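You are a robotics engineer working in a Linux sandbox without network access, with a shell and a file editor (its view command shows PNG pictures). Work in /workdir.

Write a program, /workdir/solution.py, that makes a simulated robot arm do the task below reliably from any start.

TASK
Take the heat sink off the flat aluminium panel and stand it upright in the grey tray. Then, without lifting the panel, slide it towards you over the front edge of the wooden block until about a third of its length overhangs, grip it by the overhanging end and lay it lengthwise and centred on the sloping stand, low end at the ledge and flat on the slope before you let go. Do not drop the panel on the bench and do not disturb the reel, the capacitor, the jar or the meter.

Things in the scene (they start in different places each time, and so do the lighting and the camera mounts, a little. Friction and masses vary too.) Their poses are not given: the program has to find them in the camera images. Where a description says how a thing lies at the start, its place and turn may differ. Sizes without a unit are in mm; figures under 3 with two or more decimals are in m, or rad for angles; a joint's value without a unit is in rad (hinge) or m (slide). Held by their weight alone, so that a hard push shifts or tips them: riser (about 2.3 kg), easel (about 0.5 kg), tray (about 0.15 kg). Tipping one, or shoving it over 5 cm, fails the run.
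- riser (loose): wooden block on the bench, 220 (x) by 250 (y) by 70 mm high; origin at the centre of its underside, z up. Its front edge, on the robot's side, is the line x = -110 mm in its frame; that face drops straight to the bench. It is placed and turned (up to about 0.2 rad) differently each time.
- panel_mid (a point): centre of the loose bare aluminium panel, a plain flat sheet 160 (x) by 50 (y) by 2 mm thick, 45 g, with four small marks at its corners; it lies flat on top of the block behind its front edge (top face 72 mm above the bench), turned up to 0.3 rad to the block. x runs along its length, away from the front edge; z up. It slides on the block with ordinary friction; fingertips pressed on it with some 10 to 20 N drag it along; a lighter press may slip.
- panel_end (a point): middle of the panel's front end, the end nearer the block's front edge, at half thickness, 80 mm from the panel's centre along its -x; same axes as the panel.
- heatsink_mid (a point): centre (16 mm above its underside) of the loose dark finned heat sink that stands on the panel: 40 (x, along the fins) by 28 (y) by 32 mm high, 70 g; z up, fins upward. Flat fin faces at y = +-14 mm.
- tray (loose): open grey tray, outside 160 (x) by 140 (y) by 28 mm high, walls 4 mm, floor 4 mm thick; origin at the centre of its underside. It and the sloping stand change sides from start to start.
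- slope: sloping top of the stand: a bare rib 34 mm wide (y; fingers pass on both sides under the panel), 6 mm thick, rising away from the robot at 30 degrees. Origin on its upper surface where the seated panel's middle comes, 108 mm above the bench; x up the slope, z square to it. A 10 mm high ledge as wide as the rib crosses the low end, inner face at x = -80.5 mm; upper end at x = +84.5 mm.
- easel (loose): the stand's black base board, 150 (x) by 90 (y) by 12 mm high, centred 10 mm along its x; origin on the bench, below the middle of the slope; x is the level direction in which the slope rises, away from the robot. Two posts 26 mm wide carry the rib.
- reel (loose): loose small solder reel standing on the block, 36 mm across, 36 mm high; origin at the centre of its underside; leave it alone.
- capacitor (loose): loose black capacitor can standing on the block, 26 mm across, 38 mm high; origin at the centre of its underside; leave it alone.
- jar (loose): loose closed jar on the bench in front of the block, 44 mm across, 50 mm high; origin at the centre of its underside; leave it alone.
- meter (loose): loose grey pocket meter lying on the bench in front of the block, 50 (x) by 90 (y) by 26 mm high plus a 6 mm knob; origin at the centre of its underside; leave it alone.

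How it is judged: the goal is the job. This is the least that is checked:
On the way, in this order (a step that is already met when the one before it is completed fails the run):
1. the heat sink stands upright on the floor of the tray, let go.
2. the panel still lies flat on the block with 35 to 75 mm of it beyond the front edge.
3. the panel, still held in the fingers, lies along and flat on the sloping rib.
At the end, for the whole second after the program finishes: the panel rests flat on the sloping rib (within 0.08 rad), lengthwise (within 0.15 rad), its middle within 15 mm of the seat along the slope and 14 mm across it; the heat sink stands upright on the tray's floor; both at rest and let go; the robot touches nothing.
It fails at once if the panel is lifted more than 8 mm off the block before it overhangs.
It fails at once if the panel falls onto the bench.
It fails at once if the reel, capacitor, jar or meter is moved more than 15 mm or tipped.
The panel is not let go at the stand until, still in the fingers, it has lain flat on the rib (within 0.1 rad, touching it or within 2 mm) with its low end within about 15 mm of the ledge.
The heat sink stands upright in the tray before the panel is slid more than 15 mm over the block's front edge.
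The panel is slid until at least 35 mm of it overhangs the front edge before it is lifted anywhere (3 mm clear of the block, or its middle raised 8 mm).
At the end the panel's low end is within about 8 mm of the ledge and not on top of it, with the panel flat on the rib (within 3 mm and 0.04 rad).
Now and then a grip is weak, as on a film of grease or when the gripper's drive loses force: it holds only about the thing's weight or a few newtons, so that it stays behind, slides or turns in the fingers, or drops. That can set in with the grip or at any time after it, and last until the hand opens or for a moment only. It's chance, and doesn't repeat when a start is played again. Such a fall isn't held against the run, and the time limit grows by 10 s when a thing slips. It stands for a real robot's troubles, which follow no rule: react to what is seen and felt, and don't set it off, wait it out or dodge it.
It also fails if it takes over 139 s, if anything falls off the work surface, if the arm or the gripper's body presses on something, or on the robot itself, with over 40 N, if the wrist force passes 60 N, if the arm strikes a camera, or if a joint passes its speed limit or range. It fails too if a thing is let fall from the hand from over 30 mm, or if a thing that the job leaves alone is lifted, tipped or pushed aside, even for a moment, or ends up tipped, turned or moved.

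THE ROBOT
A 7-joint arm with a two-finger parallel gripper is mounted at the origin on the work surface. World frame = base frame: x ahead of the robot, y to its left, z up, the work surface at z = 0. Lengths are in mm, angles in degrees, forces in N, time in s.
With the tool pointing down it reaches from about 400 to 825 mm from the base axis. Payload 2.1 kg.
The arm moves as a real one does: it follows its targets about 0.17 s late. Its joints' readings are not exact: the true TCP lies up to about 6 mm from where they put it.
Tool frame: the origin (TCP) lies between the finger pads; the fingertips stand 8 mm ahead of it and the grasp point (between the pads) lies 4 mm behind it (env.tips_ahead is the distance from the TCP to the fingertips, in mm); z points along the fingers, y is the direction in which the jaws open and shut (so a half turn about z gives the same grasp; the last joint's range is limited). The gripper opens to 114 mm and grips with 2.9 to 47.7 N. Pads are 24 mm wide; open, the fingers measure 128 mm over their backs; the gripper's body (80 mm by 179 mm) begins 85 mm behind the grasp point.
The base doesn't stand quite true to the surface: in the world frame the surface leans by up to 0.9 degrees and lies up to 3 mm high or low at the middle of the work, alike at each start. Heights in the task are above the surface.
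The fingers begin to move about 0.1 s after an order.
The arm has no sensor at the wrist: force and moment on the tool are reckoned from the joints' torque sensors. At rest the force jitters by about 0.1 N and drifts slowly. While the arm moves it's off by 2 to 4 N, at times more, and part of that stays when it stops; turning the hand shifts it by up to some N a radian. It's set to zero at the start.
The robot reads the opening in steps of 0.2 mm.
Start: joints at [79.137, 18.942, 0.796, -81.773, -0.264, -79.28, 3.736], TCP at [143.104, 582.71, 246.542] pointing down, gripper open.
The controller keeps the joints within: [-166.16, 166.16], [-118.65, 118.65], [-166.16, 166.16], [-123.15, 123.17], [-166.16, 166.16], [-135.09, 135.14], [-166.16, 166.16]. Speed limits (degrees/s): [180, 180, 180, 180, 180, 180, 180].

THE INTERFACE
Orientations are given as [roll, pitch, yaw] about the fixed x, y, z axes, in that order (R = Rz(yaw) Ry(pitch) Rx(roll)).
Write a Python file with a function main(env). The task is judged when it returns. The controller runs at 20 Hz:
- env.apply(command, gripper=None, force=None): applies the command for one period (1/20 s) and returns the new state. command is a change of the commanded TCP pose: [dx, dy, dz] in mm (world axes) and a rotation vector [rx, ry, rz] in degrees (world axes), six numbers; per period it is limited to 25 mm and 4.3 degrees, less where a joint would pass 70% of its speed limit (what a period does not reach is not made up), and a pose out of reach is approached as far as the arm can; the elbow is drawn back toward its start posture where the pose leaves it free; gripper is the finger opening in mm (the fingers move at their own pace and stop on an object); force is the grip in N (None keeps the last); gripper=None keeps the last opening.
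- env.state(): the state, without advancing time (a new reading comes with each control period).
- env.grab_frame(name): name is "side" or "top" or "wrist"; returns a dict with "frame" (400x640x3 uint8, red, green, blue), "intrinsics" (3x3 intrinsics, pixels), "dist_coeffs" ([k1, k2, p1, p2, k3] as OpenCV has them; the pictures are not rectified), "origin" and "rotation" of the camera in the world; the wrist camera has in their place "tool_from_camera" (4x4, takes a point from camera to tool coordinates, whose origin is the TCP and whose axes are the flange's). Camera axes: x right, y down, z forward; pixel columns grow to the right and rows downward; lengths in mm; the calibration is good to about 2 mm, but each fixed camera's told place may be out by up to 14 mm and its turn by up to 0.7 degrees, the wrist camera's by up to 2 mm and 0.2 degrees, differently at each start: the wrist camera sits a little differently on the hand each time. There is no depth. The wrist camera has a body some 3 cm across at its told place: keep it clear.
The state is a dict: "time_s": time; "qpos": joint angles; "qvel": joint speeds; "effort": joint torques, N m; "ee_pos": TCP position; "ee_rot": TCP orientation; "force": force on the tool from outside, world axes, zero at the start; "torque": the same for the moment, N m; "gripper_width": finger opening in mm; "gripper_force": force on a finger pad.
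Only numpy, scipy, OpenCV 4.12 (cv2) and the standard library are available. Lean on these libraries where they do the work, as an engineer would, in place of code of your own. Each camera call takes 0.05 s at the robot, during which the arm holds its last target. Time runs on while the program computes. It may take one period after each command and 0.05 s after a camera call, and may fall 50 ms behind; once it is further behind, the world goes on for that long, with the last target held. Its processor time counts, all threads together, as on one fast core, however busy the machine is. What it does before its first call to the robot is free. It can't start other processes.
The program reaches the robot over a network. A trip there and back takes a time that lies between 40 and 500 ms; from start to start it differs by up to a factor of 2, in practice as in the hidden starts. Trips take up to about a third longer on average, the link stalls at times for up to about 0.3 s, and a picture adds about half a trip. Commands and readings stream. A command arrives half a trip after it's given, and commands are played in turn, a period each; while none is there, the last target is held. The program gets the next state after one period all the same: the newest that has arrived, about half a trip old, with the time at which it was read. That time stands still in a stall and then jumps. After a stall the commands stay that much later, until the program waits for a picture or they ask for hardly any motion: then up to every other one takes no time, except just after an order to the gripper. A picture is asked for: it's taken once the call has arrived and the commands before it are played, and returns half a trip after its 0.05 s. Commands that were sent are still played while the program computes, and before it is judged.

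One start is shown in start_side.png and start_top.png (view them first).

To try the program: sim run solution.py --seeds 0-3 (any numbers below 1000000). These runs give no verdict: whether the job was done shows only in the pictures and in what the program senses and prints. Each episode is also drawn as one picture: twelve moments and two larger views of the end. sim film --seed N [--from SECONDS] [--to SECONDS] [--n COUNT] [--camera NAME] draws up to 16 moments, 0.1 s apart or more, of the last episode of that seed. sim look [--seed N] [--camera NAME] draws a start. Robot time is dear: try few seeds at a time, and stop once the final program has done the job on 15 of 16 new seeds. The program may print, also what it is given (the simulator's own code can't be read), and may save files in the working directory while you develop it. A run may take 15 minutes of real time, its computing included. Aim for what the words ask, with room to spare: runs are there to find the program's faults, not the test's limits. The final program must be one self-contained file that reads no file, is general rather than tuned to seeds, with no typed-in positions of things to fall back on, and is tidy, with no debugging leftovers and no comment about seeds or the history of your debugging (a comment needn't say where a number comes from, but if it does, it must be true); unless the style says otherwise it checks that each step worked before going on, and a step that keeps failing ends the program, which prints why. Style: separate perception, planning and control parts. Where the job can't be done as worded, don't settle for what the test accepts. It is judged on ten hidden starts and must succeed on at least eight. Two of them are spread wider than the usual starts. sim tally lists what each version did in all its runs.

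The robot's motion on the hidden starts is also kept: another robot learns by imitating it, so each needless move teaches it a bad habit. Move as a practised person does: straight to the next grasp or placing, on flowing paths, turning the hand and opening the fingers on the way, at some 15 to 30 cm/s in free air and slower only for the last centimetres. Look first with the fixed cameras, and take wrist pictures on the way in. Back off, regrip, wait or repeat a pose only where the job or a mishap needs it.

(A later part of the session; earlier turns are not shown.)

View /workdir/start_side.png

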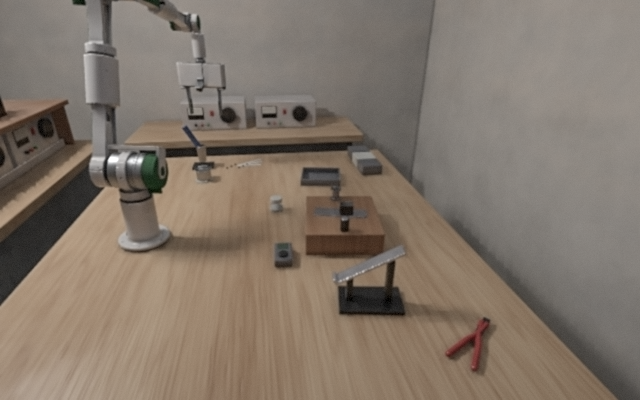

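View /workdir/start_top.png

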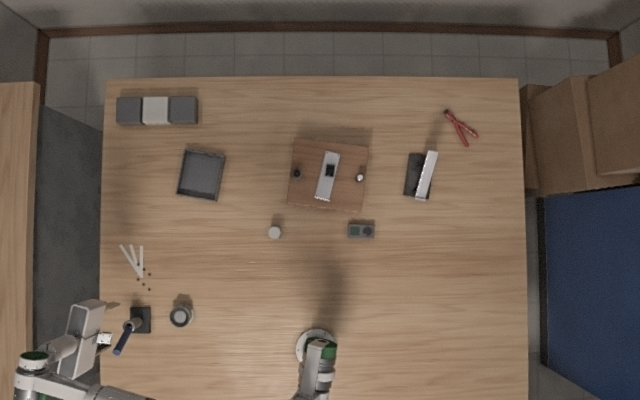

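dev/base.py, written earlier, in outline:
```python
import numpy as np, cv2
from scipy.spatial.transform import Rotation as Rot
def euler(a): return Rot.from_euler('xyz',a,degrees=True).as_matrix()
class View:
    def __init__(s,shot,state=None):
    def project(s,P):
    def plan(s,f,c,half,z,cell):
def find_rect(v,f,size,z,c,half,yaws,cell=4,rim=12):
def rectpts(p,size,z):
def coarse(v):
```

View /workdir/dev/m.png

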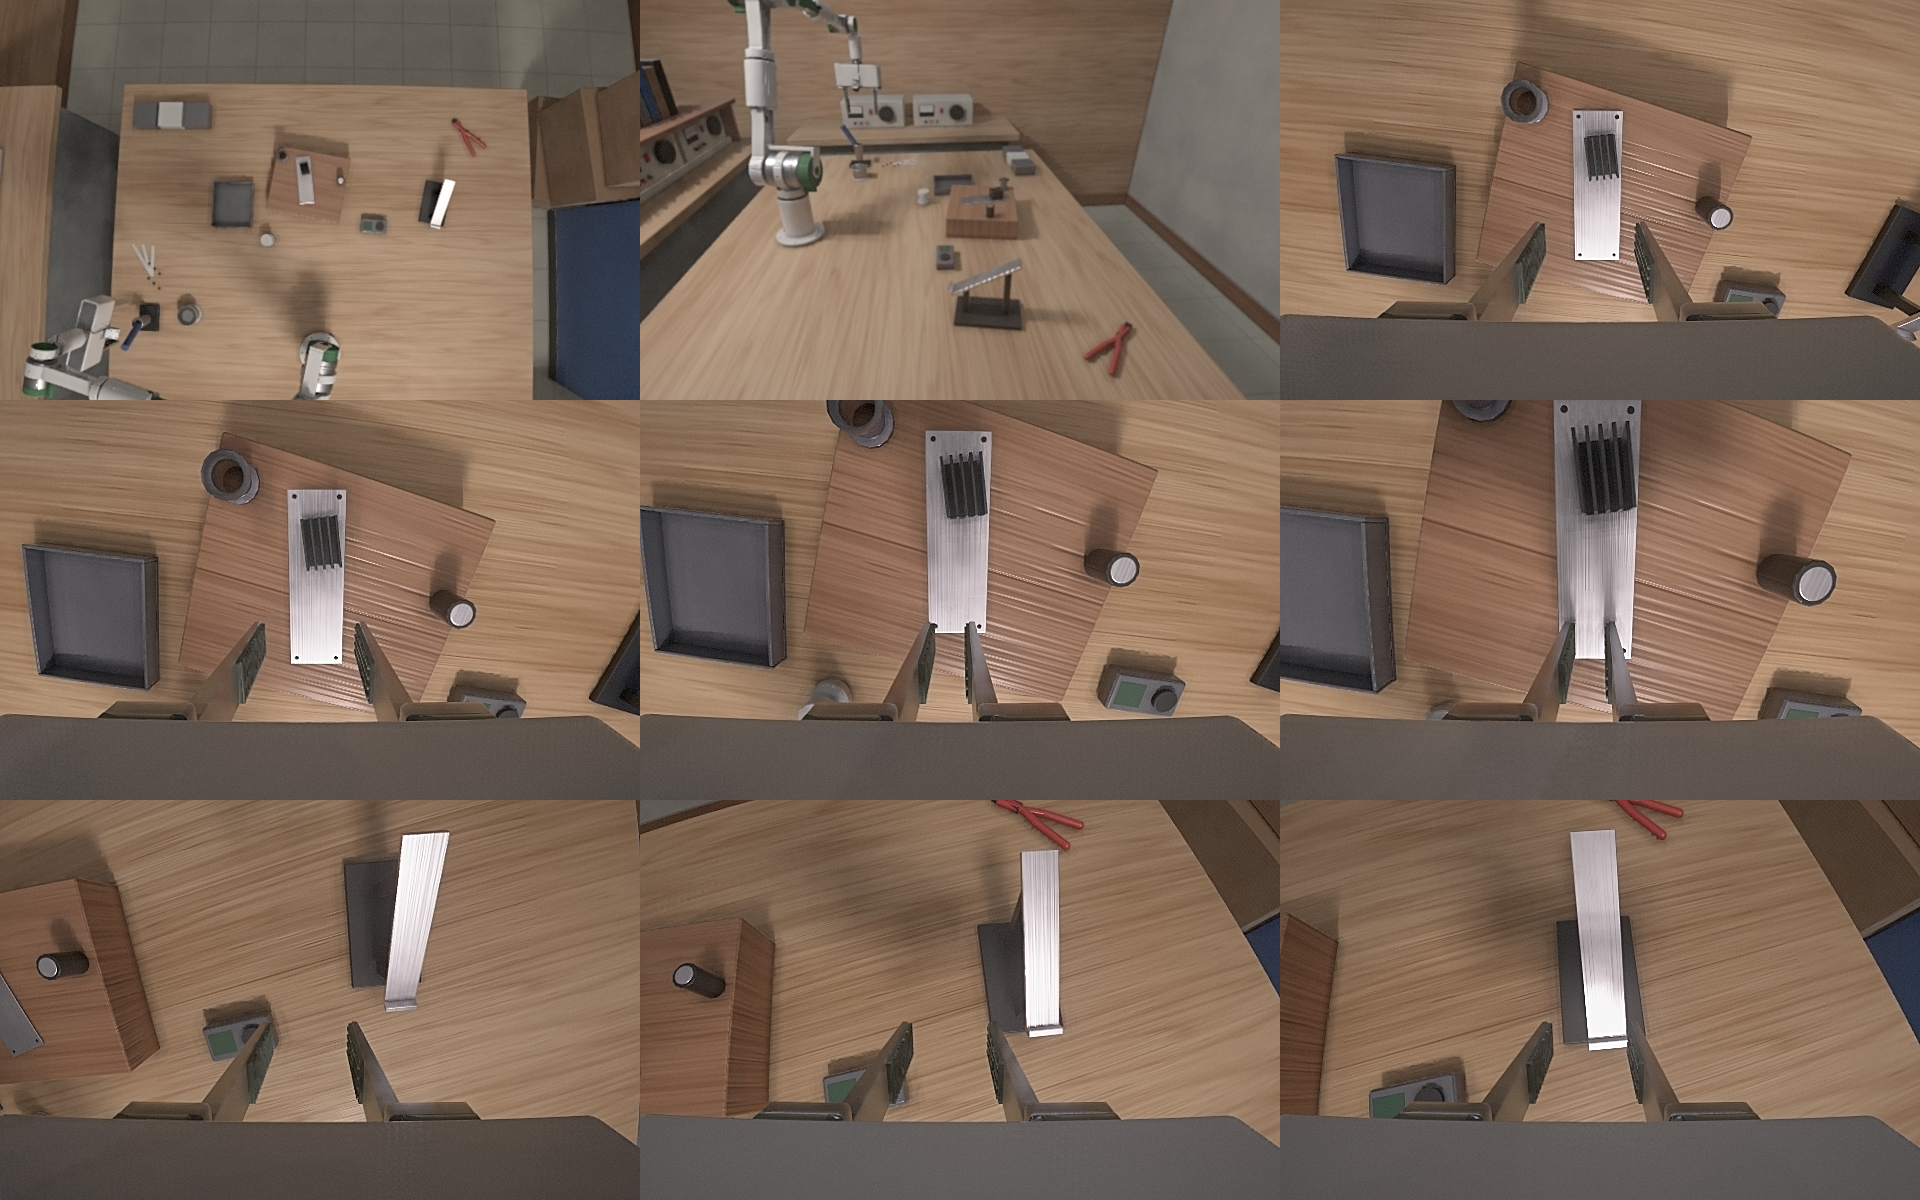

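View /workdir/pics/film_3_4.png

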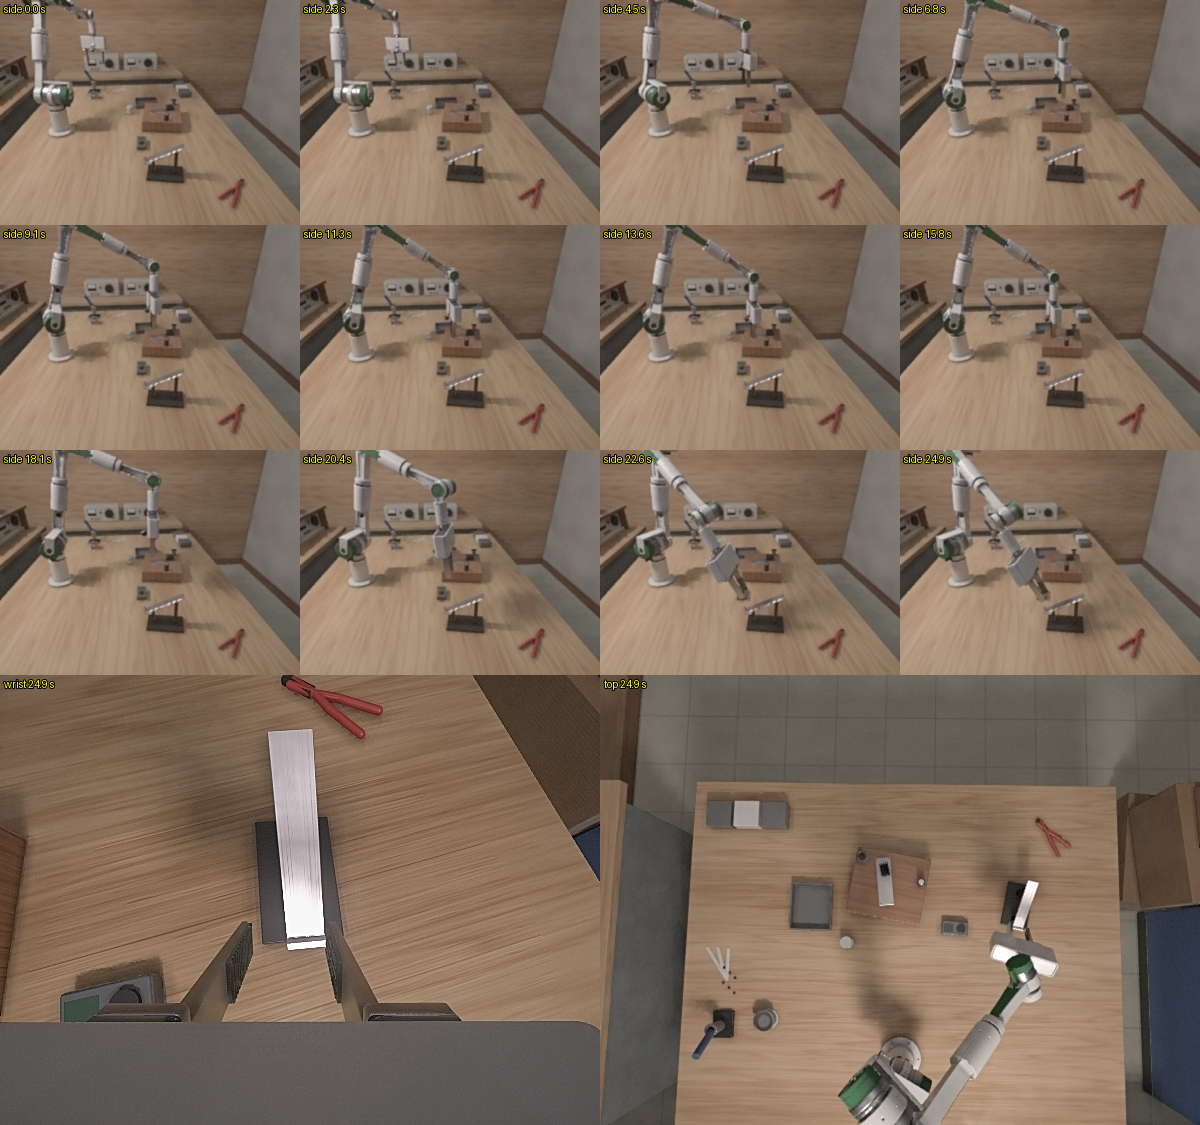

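```bash
cd /workdir; cat > dev/kin.py <<'E'
import sys; sys.path.insert(0,'dev')
from base import *
import pickle,glob,itertools
from scipy.optimize import least_squares
np.set_printoptions(precision=2,suppress=True,linewidth=200)
L=pickle.load(open(sorted(glob.glob('dev/data/r_*'))[0],'rb'))
S=[l[-1] for l in L][::3]
Q=np.radians([s['qpos'] for s in S]); P=np.array([s['ee_pos'] for s in S]); RR=np.array([euler(s['ee_rot']) for s in S])
def chain(q,sg):
    R=np.eye(3); out=[R]
    for a,ax,s in zip(q,'zyzyzyz',sg): R=R@Rot.from_euler(ax,a*s).as_matrix(); out.append(R)
    return out
best=[]
for sg in itertools.product((1,-1),repeat=7):
    E=np.array([chain(q,sg)[-1].T@R for q,R in zip(Q[::10],RR[::10])]); best.append((E.std(0).sum(),sg,E.mean(0)))
best.sort(key=lambda b:b[0]); print(best[:3])
sg=[b for b in best[:4] if b[1][1]==1][0][1]
C=np.array([chain(q,sg) for q in Q])
A=np.stack([C[:,k,:,2] for k in (0,2,4,6)]+[C[:,k,:,j] for k in (3,4) for j in (0,)],-1).reshape(-1,6)
x,res,*_=np.linalg.lstsq(A,P.ravel(),rcond=None); print(x,np.abs(A@x-P.ravel()).max())
E
python3 dev/kin.py
```

```text
[(np.float64(2.1090782197577924e-15), (1, 1, 1, -1, 1, -1, 1), array([[-1., -0.,  0.],
       [ 0., -1., -0.],
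       [ 0., -0.,  1.]])), (np.float64(0.5831313458724166), (1, -1, 1, -1, 1, -1, 1), array([[-0.85, -0.02,  0.5 ],
       [-0.02, -1.  , -0.07],
       [ 0.5 , -0.07,  0.85]])), (np.float64(0.7065242790033279), (1, 1, -1, -1, 1, -1, 1), array([[-0.94,  0.28,  0.01],
       [-0.28, -0.93, -0.1 ],
       [-0.03, -0.1 ,  0.99]]))]
[298.67 235.81 441.48 171.02  69.9   -1.36] 51.708798909029895
```

```bash
cd /workdir; cat >> dev/kin.py <<'E'
cols=[(0,2),(1,0),(1,1),(2,0),(2,2),(3,0),(3,1),(4,0),(4,2),(5,0),(5,1),(6,0),(6,2),(7,0),(7,1)]
A=np.stack([C[:,k,:,j] for k,j in cols],-1).reshape(-1,len(cols))
x,res,*_=np.linalg.lstsq(A,P.ravel(),rcond=None); print(dict(zip(cols,x.round(2))),np.abs(A@x-P.ravel()).max())
print(Q[::12]*57.3)
E
python3 dev/kin.py | tail -14
```

```text
       [-0.03, -0.1 ,  0.99]]))]
[298.67 235.81 441.48 171.02  69.9   -1.36] 51.708798909029895
{(0, 2): np.float64(213.64), (1, 0): np.float64(-0.0), (1, 1): np.float64(66.44), (2, 0): np.float64(-0.0), (2, 2): np.float64(475.03), (3, 0): np.float64(-0.0), (3, 1): np.float64(-67.32), (4, 0): np.float64(0.0), (4, 2): np.float64(451.52), (5, 0): np.float64(0.0), (5, 1): np.float64(-36.06), (6, 0): np.float64(-0.0), (6, 2): np.float64(332.17), (7, 0): np.float64(-0.0), (7, 1): np.float64(0.0)} 6.821210263296962e-13
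[[  79.05   18.94    0.98  -81.78   -0.01  -79.09    3.77]
 [  71.74   11.13   -7.07  -93.85    1.34  -75.18    5.07]
 [  37.18   15.8   -20.37  -94.05    5.54  -71.53   -2.26]
 [  18.8    20.62  -11.65  -93.44    4.1   -66.57    0.04]
 [  16.94   18.85   -8.47 -103.56    2.86  -58.02    1.2 ]
 [  14.79   18.85   -5.85 -104.46    1.89  -56.94    2.02]
 [  13.66   19.2    -4.49 -105.05    1.4   -56.06    2.43]
 [  12.91   19.07   -4.06 -105.17    0.63  -56.      2.75]
 [   3.6    11.22   -8.89  -98.26    1.49  -70.66   -3.24]
 [ -18.96   14.61  -11.48  -96.23    3.73  -65.61  -14.25]
 [ -28.37    8.22  -16.23 -116.77   28.93  -31.38  -48.46]]
```

```bash
cd /workdir; cat > dev/t2.py <<'E'
import sys; sys.path.insert(0,'dev')
from base import *
import pickle,glob
L=[l for l in pickle.load(open(sorted(glob.glob('dev/data/r_*'))[0],'rb')) if l[0]=='f']
rows=[]
for i in (3,5,6,7):
    v=View(L[i][2],L[i][3]); g=lambda a: cv2.cvtColor(np.clip(a*255,0,255).astype(np.uint8),8)
    rows.append(np.hstack([v.img[...,::-1],g(v.grey),g(v.red)]))
cv2.imwrite('dev/m.png',np.vstack(rows))
z=lambda i,x,y: cv2.resize(L[i][2]['frame'][y:y+220,x:x+150,::-1],None,fx=4,fy=4,interpolation=cv2.INTER_CUBIC)
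cv2.imwrite('dev/m2.png',np.hstack([z(3,240,70),z(6,320,20),z(7,310,40)]))
E
python3 dev/t2.py
```

View /workdir/dev/m.png

View /workdir/dev/m2.png

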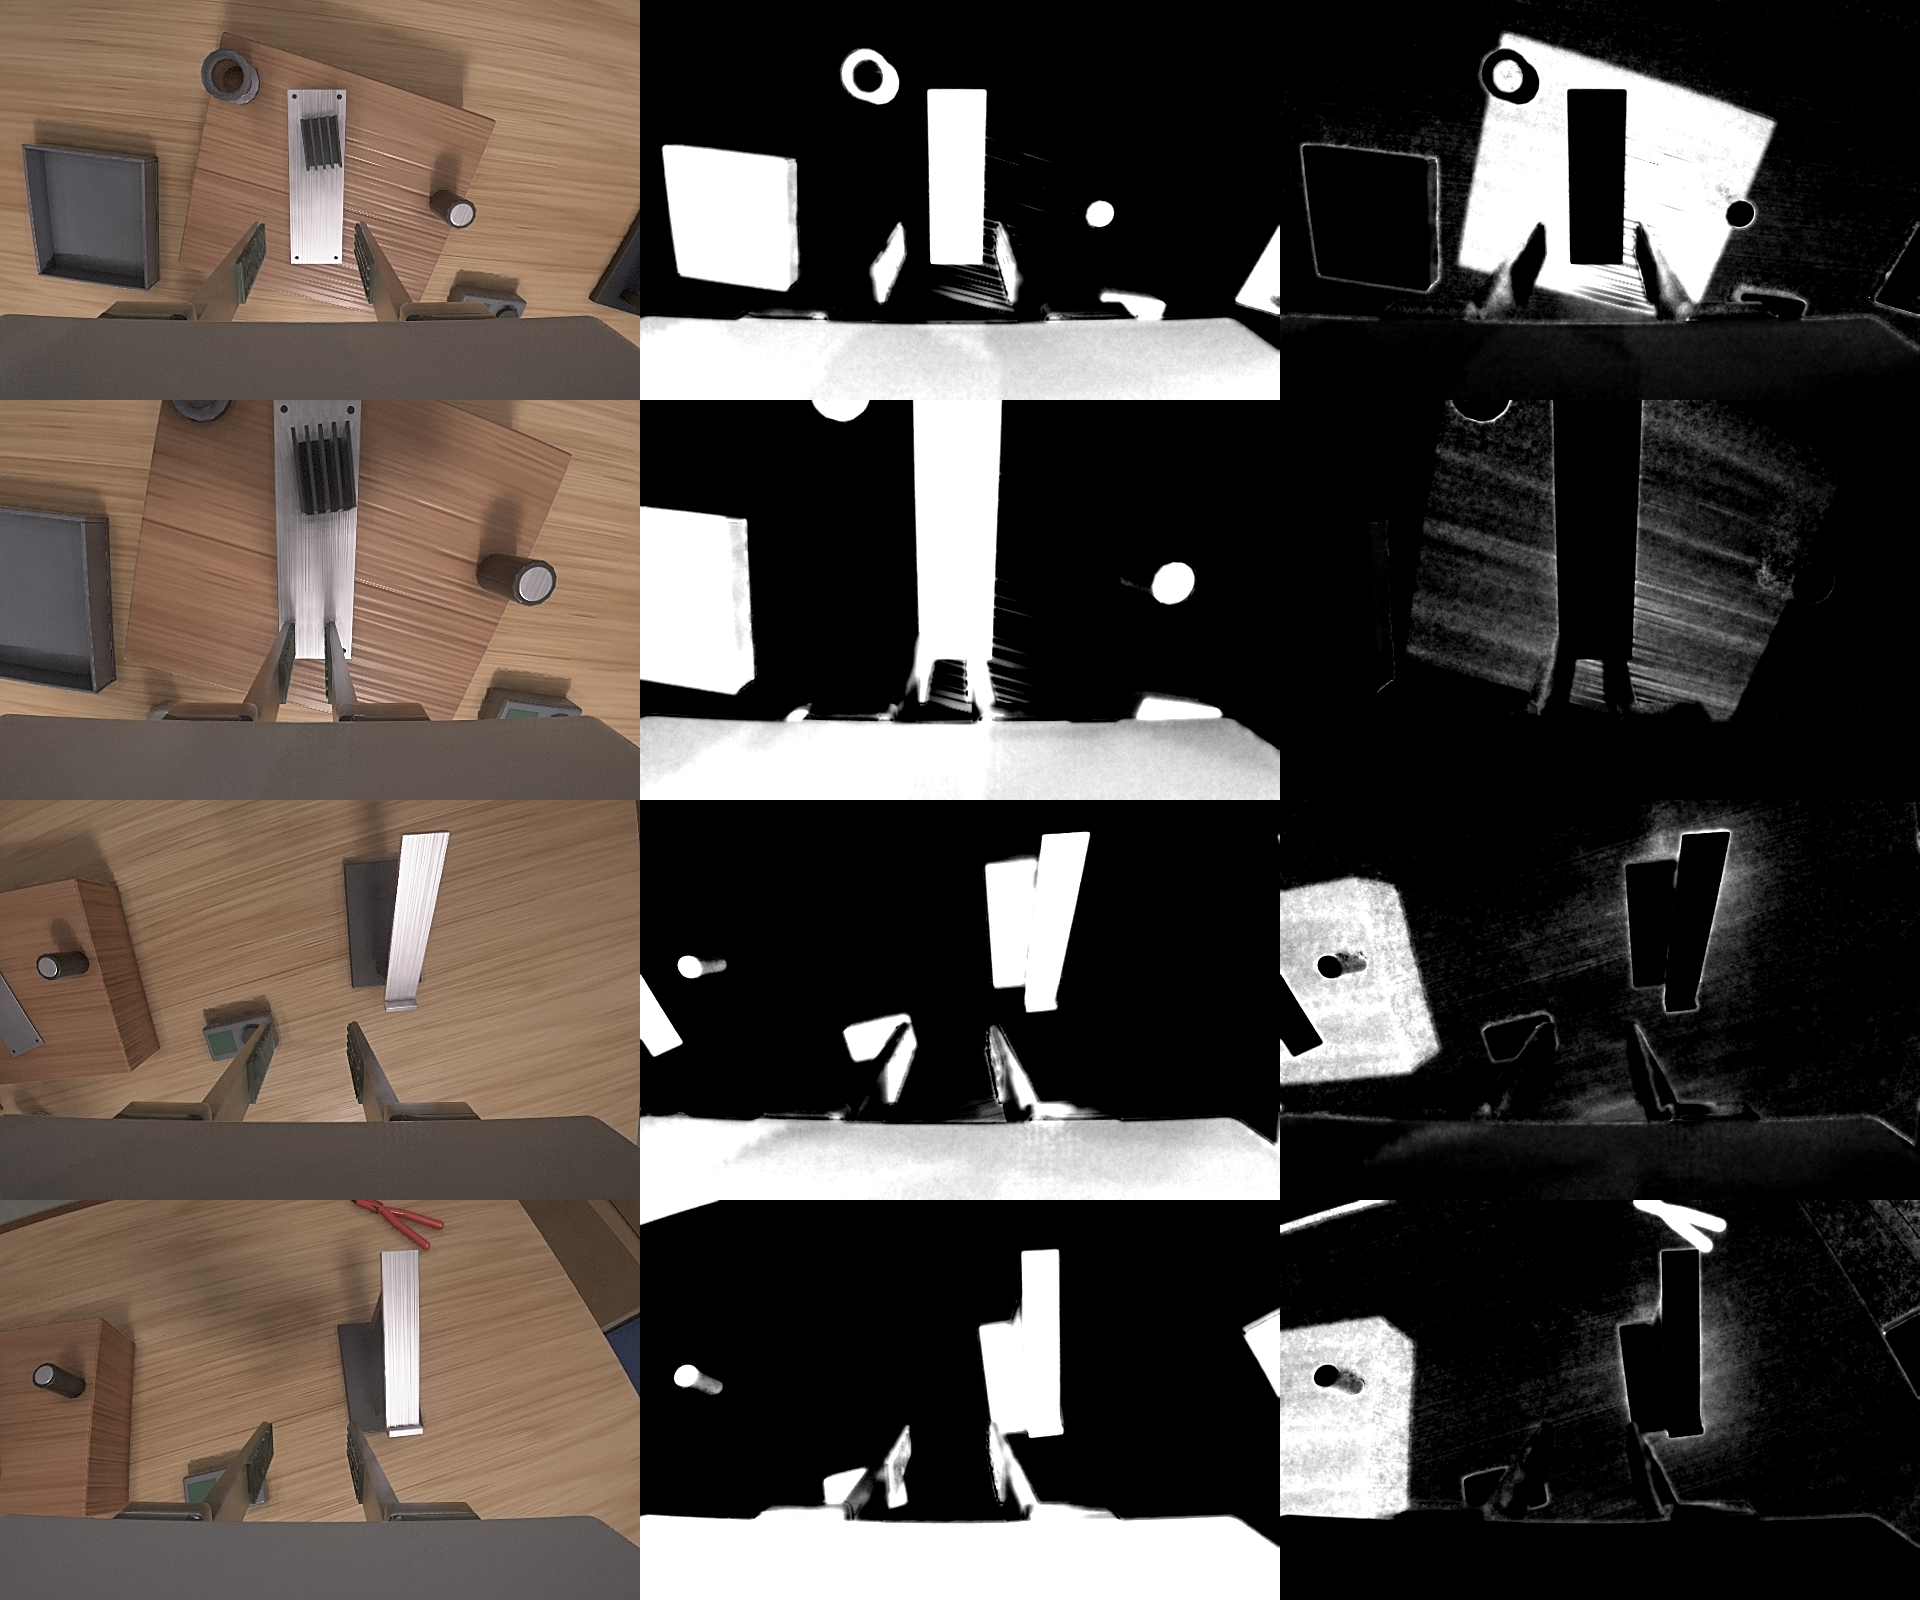

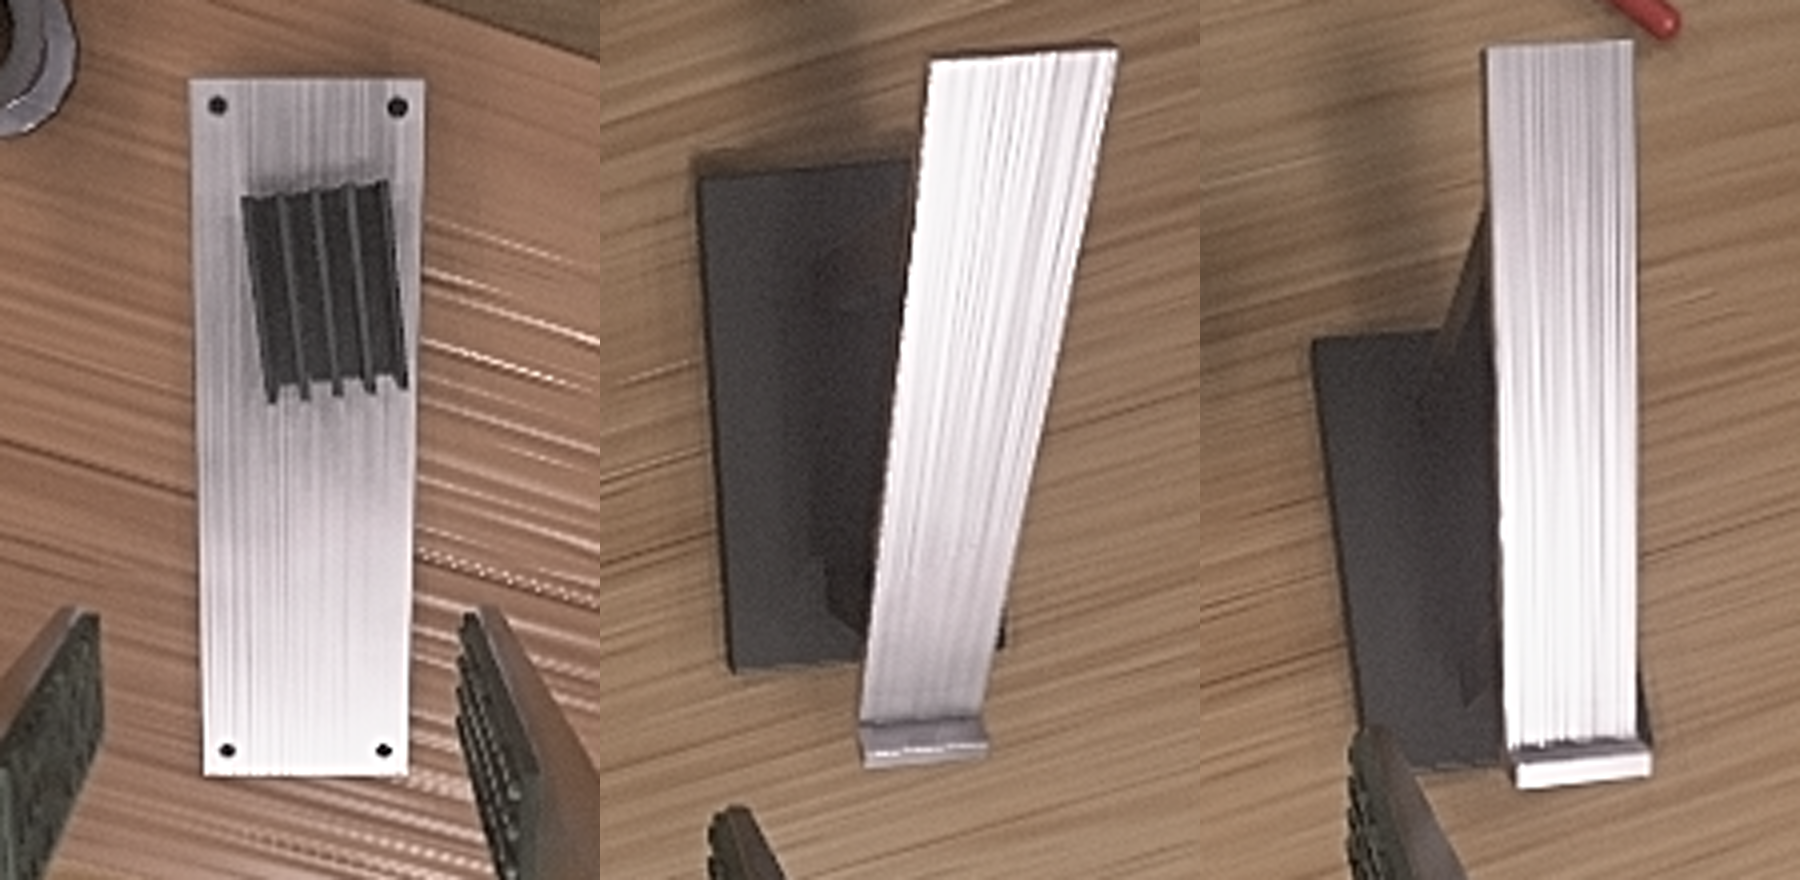

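```bash
cd /workdir; cat > dev/a_perc.py <<'E'
"""Heat sink into the tray; panel slid over the block's edge, gripped and laid on the sloping stand.

Lengths are in mm, angles in rad, forces in N. A pose is a 4x4 matrix.
The file has four parts: geometry, perception, planning and control; Job at the end ties them together.
"""
import itertools
from dataclasses import dataclass

import cv2
import numpy as np
from scipy.optimize import least_squares, minimize
from scipy.spatial.transform import Rotation

cv2.setNumThreads(1)


class Failed(Exception):
    """The job cannot go on."""


# ======================================================================================== geometry

def pose(x=0.0, y=0.0, z=0.0, roll=0.0, pitch=0.0, yaw=0.0):
    out = np.eye(4)
    out[:3, :3] = Rotation.from_euler("xyz", [roll, pitch, yaw]).as_matrix()
    out[:3, 3] = x, y, z
    return out


def pose_from_degrees(position, angles):
    return pose(*position, *np.radians(angles))


def shifted(frame, offset):
    """The pose moved by an offset in world axes."""
    out = frame.copy()
    out[:3, 3] += offset
    return out


def raised(frame, height):
    return shifted(frame, (0, 0, height))


def at_height(frame, z):
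    return raised(frame, z - frame[2, 3])


def carry(frame, points):
    """Points given in a frame, expressed in its parent."""
    return np.asarray(points, float) @ frame[:3, :3].T + frame[:3, 3]


def relative(frame, other):
    return np.linalg.solve(frame, other)


def yaw_of(frame):
    return np.arctan2(frame[1, 0], frame[0, 0])


def rise_of(frame):
    """Angle by which the frame's x axis climbs above the level."""
    return np.arcsin(np.clip(frame[2, 0], -1, 1))


CORNER_SIGNS = np.array(list(itertools.product((-1.0, 1.0), repeat=3)))


@dataclass
class Box:
    frame: np.ndarray
    half: np.ndarray

    @classmethod
    def spanning(cls, x, y, z, frame=np.eye(4)):
        limits = np.array([x, y, z], float)
        return cls(frame @ pose(*limits.mean(1)), np.diff(limits)[:, 0] / 2)

    def placed(self, frame):
        return Box(frame @ self.frame, self.half)

    def corners(self):
        return carry(self.frame, CORNER_SIGNS * self.half)

    def hides(self, eye, points):
        """Which points are behind or inside the box, seen from the eye."""
        inverse = np.linalg.inv(self.frame)
        start = carry(inverse, eye)
        ray = carry(inverse, points) - start + 1e-9
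        half = self.half - 0.1
        near, far = np.sort([(-half - start) / ray, (half - start) / ray], axis=0)
        return near.max(1) < np.minimum(far.min(1), 1.0)


def placed(shape, frame):
    return [box.placed(frame) for box in shape]


# The things, as boxes. Origins: the middle of the underside; for the panel and the heat sink their centre.
BLOCK_TOP, BLOCK_FRONT = 70.0, -110.0
PANEL_LENGTH, PANEL_WIDTH = 160.0, 50.0
SINK_SIZE = np.array([40.0, 28.0, 32.0])
TRAY_FLOOR = 4.0
SLOPE_ANGLE, LEDGE_FACE = np.radians(30), -80.5
SLOPE = pose(z=108, pitch=-SLOPE_ANGLE)

BLOCK = [Box.spanning((-110, 110), (-125, 125), (0, BLOCK_TOP))]
PANEL = [Box.spanning((-80, 80), (-25, 25), (-1, 1))]
SINK = [Box(np.eye(4), SINK_SIZE / 2)]
TRAY = [Box.spanning((-80, 80), (-70, 70), (0, 28))]
STAND = [Box.spanning((-65, 85), (-45, 45), (0, 12)),
         Box.spanning((-84.5, 84.5), (-17, 17), (-6, 0), SLOPE),
         Box.spanning((-84.5, LEDGE_FACE), (-17, 17), (0, 10), SLOPE)]


# ====================================================================================== perception

class View:
    """One picture with its calibration and the colour cues that tell the things from the wood."""

    def __init__(self, shot, state):
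        self.matrix, self.distortion = shot["intrinsics"], shot["dist_coeffs"]
        self.tool = pose_from_degrees(state["ee_pos"], state["ee_rot"])
        red, green, blue = cv2.split(cv2.GaussianBlur(shot["frame"].astype(np.float32), (0, 0), 0.7))
        self.clear = np.ones(red.shape, np.float32)
        if "tool_from_camera" in shot:
            self.camera = self.tool @ shot["tool_from_camera"]
            self._mask_hand(state["gripper_width"])
        else:
            self.camera = pose_from_degrees(shot["origin"], shot["rotation"])
        self.light = (red + green + blue) / 3
        warmth = (red - blue) / (red + blue + 50)
        hue = np.log((red + 4) / (green + 4)) - 0.5 * np.log((red + 4) / (blue + 4))
        wood = (warmth > 0.12)[::4, ::4]
        self.grey = np.clip((0.14 - warmth) / 0.07, 0, 1)
        self.redwood = np.clip((hue - np.percentile(hue[::4, ::4][wood], 25) - 0.015) / 0.03, 0, 1) * (1 - self.grey)
        self.wood_light = float(np.median(self.light[::4, ::4][wood]))
        self.dark = np.clip((0.62 - self.light / self.wood_light) / 0.15, 0, 1)
        self.colour = cv2.merge([np.log(self.light + 20), 4 * warmth, 4 * hue])

    def _mask_hand(self, opening):
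        """Blank out the fingers and the gripper's body."""
        inner = opening / 2 - 1.5
        parts = [[(x, y, -86) for x in (-10, 42) for y in (-130, 130)]]
        for side in (-1, 1):
            tip = [(x, side * y, 9) for x in (-14, 14) for y in (inner, inner + 9)]
            root = [(x, side * y, -80) for x in (-16, 16) for y in (inner, inner + 22)]
            carriage = [(x, side * y, z) for x in (0, 22) for y in (inner, inner + 48) for z in (-72, -90)]
            parts += [tip + root, carriage]
        for part in parts:
            self.paint(self.clear, carry(self.tool, part), 0.0)
        self.clear[int(self.project(carry(self.tool, [(42, 0, -86)]))[0, 1]):] = 0

    def project(self, points):
        local = (points - self.camera[:3, 3]) @ self.camera[:3, :3]
        x, y = np.moveaxis(np.clip(local[..., :2] / np.maximum(local[..., 2:], 1.0), -1.4, 1.4), -1, 0)
        k1, k2, p1, p2, k3 = self.distortion
        r2 = x * x + y * y
        radial = 1 + r2 * (k1 + r2 * (k2 + r2 * k3))
        bent = np.stack([x * radial + 2 * p1 * x * y + p2 * (r2 + 2 * x * x),
                         y * radial + 2 * p2 * x * y + p1 * (r2 + 2 * y * y)], -1)
        return bent * np.diag(self.matrix)[:2] + self.matrix[:2, 2]

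    def paint(self, image, points, value):
        hull = cv2.convexHull(np.int32(self.project(points) * 16))
        cv2.fillConvexPoly(image, hull, value, shift=4)

    def silhouette(self, boxes):
        mask = np.zeros(self.clear.shape, np.uint8)
        for box in boxes:
            self.paint(mask, box.corners(), 1)
        return mask

    def without(self, cue, boxes):
        return cue * (1 - self.silhouette(boxes))

    def coverage(self, cue, boxes):
        """Mean of a cue over the part of the boxes' silhouette that the hand leaves clear."""
        return cv2.mean(cue, self.silhouette(boxes) & (self.clear > 0))[0]


def sample(image, pixels):
    return cv2.remap(image, pixels.astype(np.float32), None, cv2.INTER_LINEAR)


def find_rectangle(view, cue, size, z, centre, reach, yaws, cell, rim=12.0):
    """Search a level plane for a rectangle that has the cue inside and not around it.

    Returns its pose at that height and the contrast, 0 to 1."""
    margin = int((np.hypot(*size) / 2 + rim) / cell)
    xs, ys = (c + cell * np.arange(-int(r / cell) - margin, int(r / cell) + margin + 1) for c, r in zip(centre, reach))
    plan = sample(cue * view.clear, view.project(np.stack(np.broadcast_arrays(xs[:, None], ys, z), -1)))
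    across = cell * np.arange(-margin, margin + 1)
    along = across[:, None]
    best, best_score = None, -np.inf
    for yaw in yaws:
        outside = np.maximum(abs(along * np.cos(yaw) + across * np.sin(yaw)) - size[0] / 2,
                             abs(across * np.cos(yaw) - along * np.sin(yaw)) - size[1] / 2)
        body = np.clip(0.5 - outside / cell, 0, 1)
        ring = np.clip(0.5 - (outside - rim) / cell, 0, 1) - body
        template = np.float32(body / body.sum() - ring / ring.sum())
        _, score, _, (col, row) = cv2.minMaxLoc(cv2.matchTemplate(plan, template, cv2.TM_CCORR))
        if score > best_score:
            best, best_score = pose(xs[row + margin], ys[col + margin], z, yaw=yaw), score
    return best, best_score


def nudged(frame, spread, amounts):
    """The pose changed in its own axes; spread is x, y, z, roll, pitch, yaw, with zero for what is fixed."""
    change = np.array(spread, float)
    change[change > 0] *= amounts
    return frame @ pose(*change)


def fit_silhouette(view, cue, shape, guess, spread, ignore=()):
    """Move a shape until its silhouette covers the cue best: rough, but forgiving of a poor guess."""
    gain = view.without((2 * cue - 1) * view.clear, ignore)

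    def cost(amounts):
        mask = view.silhouette(placed(shape, nudged(guess, spread, amounts)))
        return -cv2.mean(gain, mask)[0] * cv2.countNonZero(mask)

    count = np.count_nonzero(spread)
    options = dict(initial_simplex=np.vstack([np.eye(count), np.full(count, -0.4)]), xatol=0.03, fatol=5, maxfev=200)
    return nudged(guess, spread, minimize(cost, np.zeros(count), method="Nelder-Mead", options=options).x)


def visible_edges(view, shape, frame, blockers, creases):
    """Points along the shape's visible edges (in its own frame) with their pixels and the edges' directions there."""
    eye = view.camera[:3, 3]
    points, directions = [], []
    for box in shape:
        seen_from = carry(np.linalg.inv(frame @ box.frame), eye)
        for axis, signs in itertools.product(range(3), itertools.product((-1, 1), repeat=2)):
            others = [k for k in range(3) if k != axis]
            facing = sum(s * seen_from[k] > box.half[k] for k, s in zip(others, signs))
            if box.half[axis] < 8 or facing == 0 or (facing == 2 and not creases):
                continue
            local = np.zeros((int(np.clip(box.half[axis] / 2, 10, 30)), 3))
            local[:, others] = signs * box.half[others]
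            local[:, axis] = np.linspace(-1, 1, len(local)) * (box.half[axis] - 3)
            points.append(carry(box.frame, local))
            directions.append(np.tile(box.frame[:3, axis], (len(local), 1)))
    points, directions = np.vstack(points), np.vstack(directions)
    world = carry(frame, points)
    pixels = view.project(world)
    tangents = view.project(carry(frame, points + directions)) - pixels
    tangents /= np.linalg.norm(tangents, axis=1, keepdims=True) + 1e-9
    keep = np.ones(len(points), bool)
    for offset in ((4, 0), (-4, 0), (0, 4), (0, -4)):
        keep &= sample(view.clear, pixels[None] + offset)[0] > 0.99
    for box in placed(shape, frame) + list(blockers):
        keep &= ~box.hides(eye, world)
    return points[keep], pixels[keep], tangents[keep]


def fit_edges(view, shape, guess, spread, blockers=(), creases=False, windows=(7, 4, 2.5)):
    """Refine a pose by matching the shape's edges to the picture's; spread is how far the guess may be out.

    Returns the pose and the share of the visible edge points that have an edge in the picture."""
    amounts, support = np.zeros(np.count_nonzero(spread)), 0.0
    for window in windows:
        points, pixels, tangents = visible_edges(view, shape, nudged(guess, spread, amounts), blockers, creases)
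        if len(points) < 12:
            return guess, 0.0
        normals = tangents[:, ::-1] * (1, -1)
        steps = np.arange(-window - 1, window + 1.01, 0.25)
        lines = pixels[:, None] + steps[:, None] * normals[:, None]
        profile = np.mean([sample(view.colour, lines + s * tangents[:, None]) for s in (-2, -1, 0, 1, 2)], axis=0)
        contrast = np.linalg.norm(profile[:, 8:] - profile[:, :-8], axis=2)
        steps = steps[4:-4]
        peak = np.argmax(contrast * (1 - 0.4 * (steps / window) ** 2), axis=1)
        strength = contrast[np.arange(len(peak)), peak]
        crest = np.clip(contrast - 0.7 * strength[:, None], 0, None) * (abs(steps - steps[peak, None]) <= 1.5)
        targets = pixels + normals * ((crest @ steps) / (crest.sum(1) + 1e-9))[:, None]
        weights = np.clip(strength / 0.25, 0, 1)

        def misses(values):
            return np.sum((view.project(carry(nudged(guess, spread, values), points)) - targets) * normals, axis=1)

        def residuals(values):
            scaled = misses(values) / (window / 5)
            return np.r_[weights * np.sign(scaled) * np.sqrt(np.log1p(scaled ** 2)), values]

        amounts = least_squares(residuals, amounts, diff_step=None, max_nfev=8, xtol=1e-3).x
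        support = np.mean((abs(misses(amounts)) < 1.3) & (strength > 0.07))
    return nudged(guess, spread, amounts), support


def level(slack, turn, height=0.0):
    """Spread for a thing that stands level."""
    return slack, slack, height, 0, 0, turn


def require(score, least, name):
    if score < least:
        raise Failed(f"cannot make out the {name} (score {score:.2f})")


@dataclass
class Scene:
    block: np.ndarray
    panel: np.ndarray
    sink: np.ndarray
    tray: np.ndarray
    stand: np.ndarray


WORK_CENTRE, WORK_REACH = (600.0, 0.0), (230.0, 580.0)
YAWS = np.linspace(-0.66, 0.66, 23)


def sink_on_panel(view, panel, cell):
    """The dark upright heat sink somewhere on the panel."""
    turns = yaw_of(panel) + np.linspace(-1.5, 1.5, 31)
    cue = view.dark * view.silhouette([Box(panel @ pose(z=16), np.array([85.0, 38.0, 16.0]))])
    found, score = find_rectangle(view, cue, SINK_SIZE[:2], panel[2, 3] + 25, panel[:2, 3], (70, 50), turns, cell, 6)
    require(score, 0.25, "heat sink")
    return at_height(found, panel[2, 3] + 1 + SINK_SIZE[2] / 2)


def survey(view):
    """Rough poses of everything from the top camera."""
    block, score = find_rectangle(view, view.redwood, (220, 250), BLOCK_TOP, WORK_CENTRE, WORK_REACH, YAWS, 6)
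    require(score, 0.12, "block")
    block = at_height(block, 0)
    block, _ = fit_edges(view, BLOCK, block, level(6, 0.06), windows=(3, 2))
    panel, score = find_rectangle(view, np.maximum(view.grey, view.dark), (PANEL_LENGTH, PANEL_WIDTH), BLOCK_TOP + 1,
                                  block[:2, 3], (70, 70), yaw_of(block) + YAWS, 3)
    require(score, 0.4, "panel")
    grey = view.without(view.grey, placed(BLOCK, block))
    tray, score = find_rectangle(view, grey, (160, 140), 24, WORK_CENTRE, WORK_REACH, YAWS, 6)
    require(score, 0.4, "tray")
    tray = fit_silhouette(view, grey, TRAY, at_height(tray, 0), level(5, 0.05))
    other_side = block[:2, 3] + (-30, 340 * np.sign(block[1, 3] - tray[1, 3]))
    stand, score = find_rectangle(view, grey, (150, 90), 12, other_side, (200, 220), YAWS, 6)
    require(score, 0.3, "stand")
    stand = fit_silhouette(view, grey, STAND, at_height(stand, 0) @ pose(x=-10), level(12, 0.15))
    return Scene(block, panel, sink_on_panel(view, panel, 2), tray, stand)


def locate_panel(view, guess, reach, blockers=()):
    """The panel lying level near a guess, from the wrist camera."""
    turns = yaw_of(guess) + np.linspace(-0.2, 0.2, 11)
    found, _ = find_rectangle(view, view.grey, (PANEL_LENGTH, PANEL_WIDTH), guess[2, 3], guess[:2, 3],
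                              (reach, reach), turns, 2)
    return fit_edges(view, PANEL, found, level(4, 0.04, 4), blockers)


def locate_block(view, guess, panel):
    """The block under the panel, from the wrist camera."""
    guess = at_height(guess, panel[2, 3] - 1 - BLOCK_TOP)
    return fit_edges(view, BLOCK, guess, level(5, 0.04), placed(PANEL, panel), windows=(10, 5, 3))


def locate_stand(view, guess, held):
    """The stand, seen past the panel in the hand."""
    cover = [Box(held, PANEL[0].half + 2)]
    stand = fit_silhouette(view, view.grey, STAND, guess, level(12, 0.1), cover)
    return fit_edges(view, STAND, stand, (4, 4, 4, 0.006, 0.006, 0.04), cover, creases=True)
E
cat > dev/t3.py <<'E'
import sys; sys.path.insert(0,'dev')
from a_perc import *
import pickle,glob,time
np.set_printoptions(precision=2,suppress=True,linewidth=200)
def six(T): return np.r_[T[:3,3],Rotation.from_matrix(T[:3,:3]).as_euler('xyz',degrees=True)]
def draw(im,v,shape,T,c=(0,255,0),S=2):
    for p in visible_edges(v,shape,T,[],True)[1]: cv2.circle(im,tuple(np.int32((p+.5)*S)),1,c,-1)
def big(l,v): 
    im=l[2]['frame'][...,::-1]*(0.6+0.4*v.clear[...,None]); return cv2.resize(im.astype(np.uint8),None,fx=2,fy=2,interpolation=cv2.INTER_CUBIC)
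if __name__=='__main__':
  L=[l for l in pickle.load(open(sorted(glob.glob('dev/data/r_*'))[0],'rb')) if l[0]=='f']
  t=time.time(); v=View(L[0][2],L[0][3]); sc=survey(v); print(time.time()-t)
  for k,T in vars(sc).items(): print(k,six(T))
  ims=[big(L[0],v)]
  for sh,T in zip((BLOCK,PANEL,SINK,TRAY,STAND),vars(sc).values()): draw(ims[0],v,sh,T)
  for i in (2,3,4):
    t=time.time(); v=View(L[i][2],L[i][3]); p,s=locate_panel(v,sc.panel,35); off=p[:3,3]-sc.panel[:3,3]
    b,s2=locate_block(v,shifted(sc.block,off),p); k=sink_on_panel(v,p,1.5); k2,s3=fit_edges(v,SINK,k,level(3,.1),windows=(4,2.5))
    print(six(p),s,six(b),s2,'\n  ',six(k),six(k2),s3,time.time()-t)
    im=big(L[i],v); draw(im,v,PANEL,p); draw(im,v,BLOCK,b); draw(im,v,SINK,k2,(0,0,255)); ims.append(im)
  for i in (6,7,8):
    t=time.time(); v=View(L[i][2],L[i][3]); p,s=locate_stand(v,shifted(sc.stand,off),pose(z=-500)); print(six(p),s,six(p@SLOPE@pose(x=-80)),time.time()-t)
    im=big(L[i],v); draw(im,v,STAND,p); ims.append(im)
  ims=[i[:700,300:1000] for i in ims]; del ims[1]
  cv2.imwrite('dev/m.png',np.vstack([np.hstack(ims[:3]),np.hstack(ims[3:6])]))
E
python3 dev/t3.py
```

View /workdir/dev/m.png

```text
0.08597350120544434
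block [561.14  47.19   0.     0.     0.   -10.36]
panel [576.14  62.19  71.     0.     0.     6.83]
sink [612.14  60.19  88.     0.     0.    12.56]
tray [496.71 315.38   0.     0.     0.    -0.08]
stand [ 493.98 -387.54    0.      0.      0.    -12.54]
[605.14  56.81  66.87   0.     0.     5.67] 0.7741935483870968 [588.87  39.26  -4.13   0.     0.    -9.89] 0.4857142857142857 
   [626.14  55.31  83.87   0.     0.    11.4 ] [623.37  54.49  83.87   0.     0.    12.96] 1.0 0.06659698486328125
[603.73  56.58  65.63   0.     0.     5.72] 0.765625 [586.65  39.7   -5.37   0.     0.    -9.47] 0.323943661971831 
   [624.73  55.08  82.63   0.     0.    11.45] [622.63  54.3   82.63   0.     0.    12.76] 0.925 0.08746075630187988
[587.01  53.99  66.35   0.     0.     5.64] 1.0 [571.98  42.38  -4.65   0.     0.    -9.87] 0.7741935483870968 
   [623.01  53.99  83.35   0.     0.    11.37] [624.22  53.53  83.35   0.     0.    12.75] 0.9666666666666667 0.07491350173950195
[ 507.09 -395.89   -9.68    0.59   -0.34  -11.66] 0.7739130434782608 [ 438.7  -382.48   57.9     0.69  -30.34  -12.01] 0.07074761390686035
[ 511.41 -390.66   -6.68    0.55    0.41  -11.58] 0.8012048192771084 [ 443.88 -377.49   61.81    0.63  -29.59  -11.89] 0.06344842910766602
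[ 508.77 -396.18   -7.97    0.85    0.92  -11.9 ] 1.0 [ 441.84 -383.12   61.12    0.98  -29.08  -12.39] 0.05753779411315918
```

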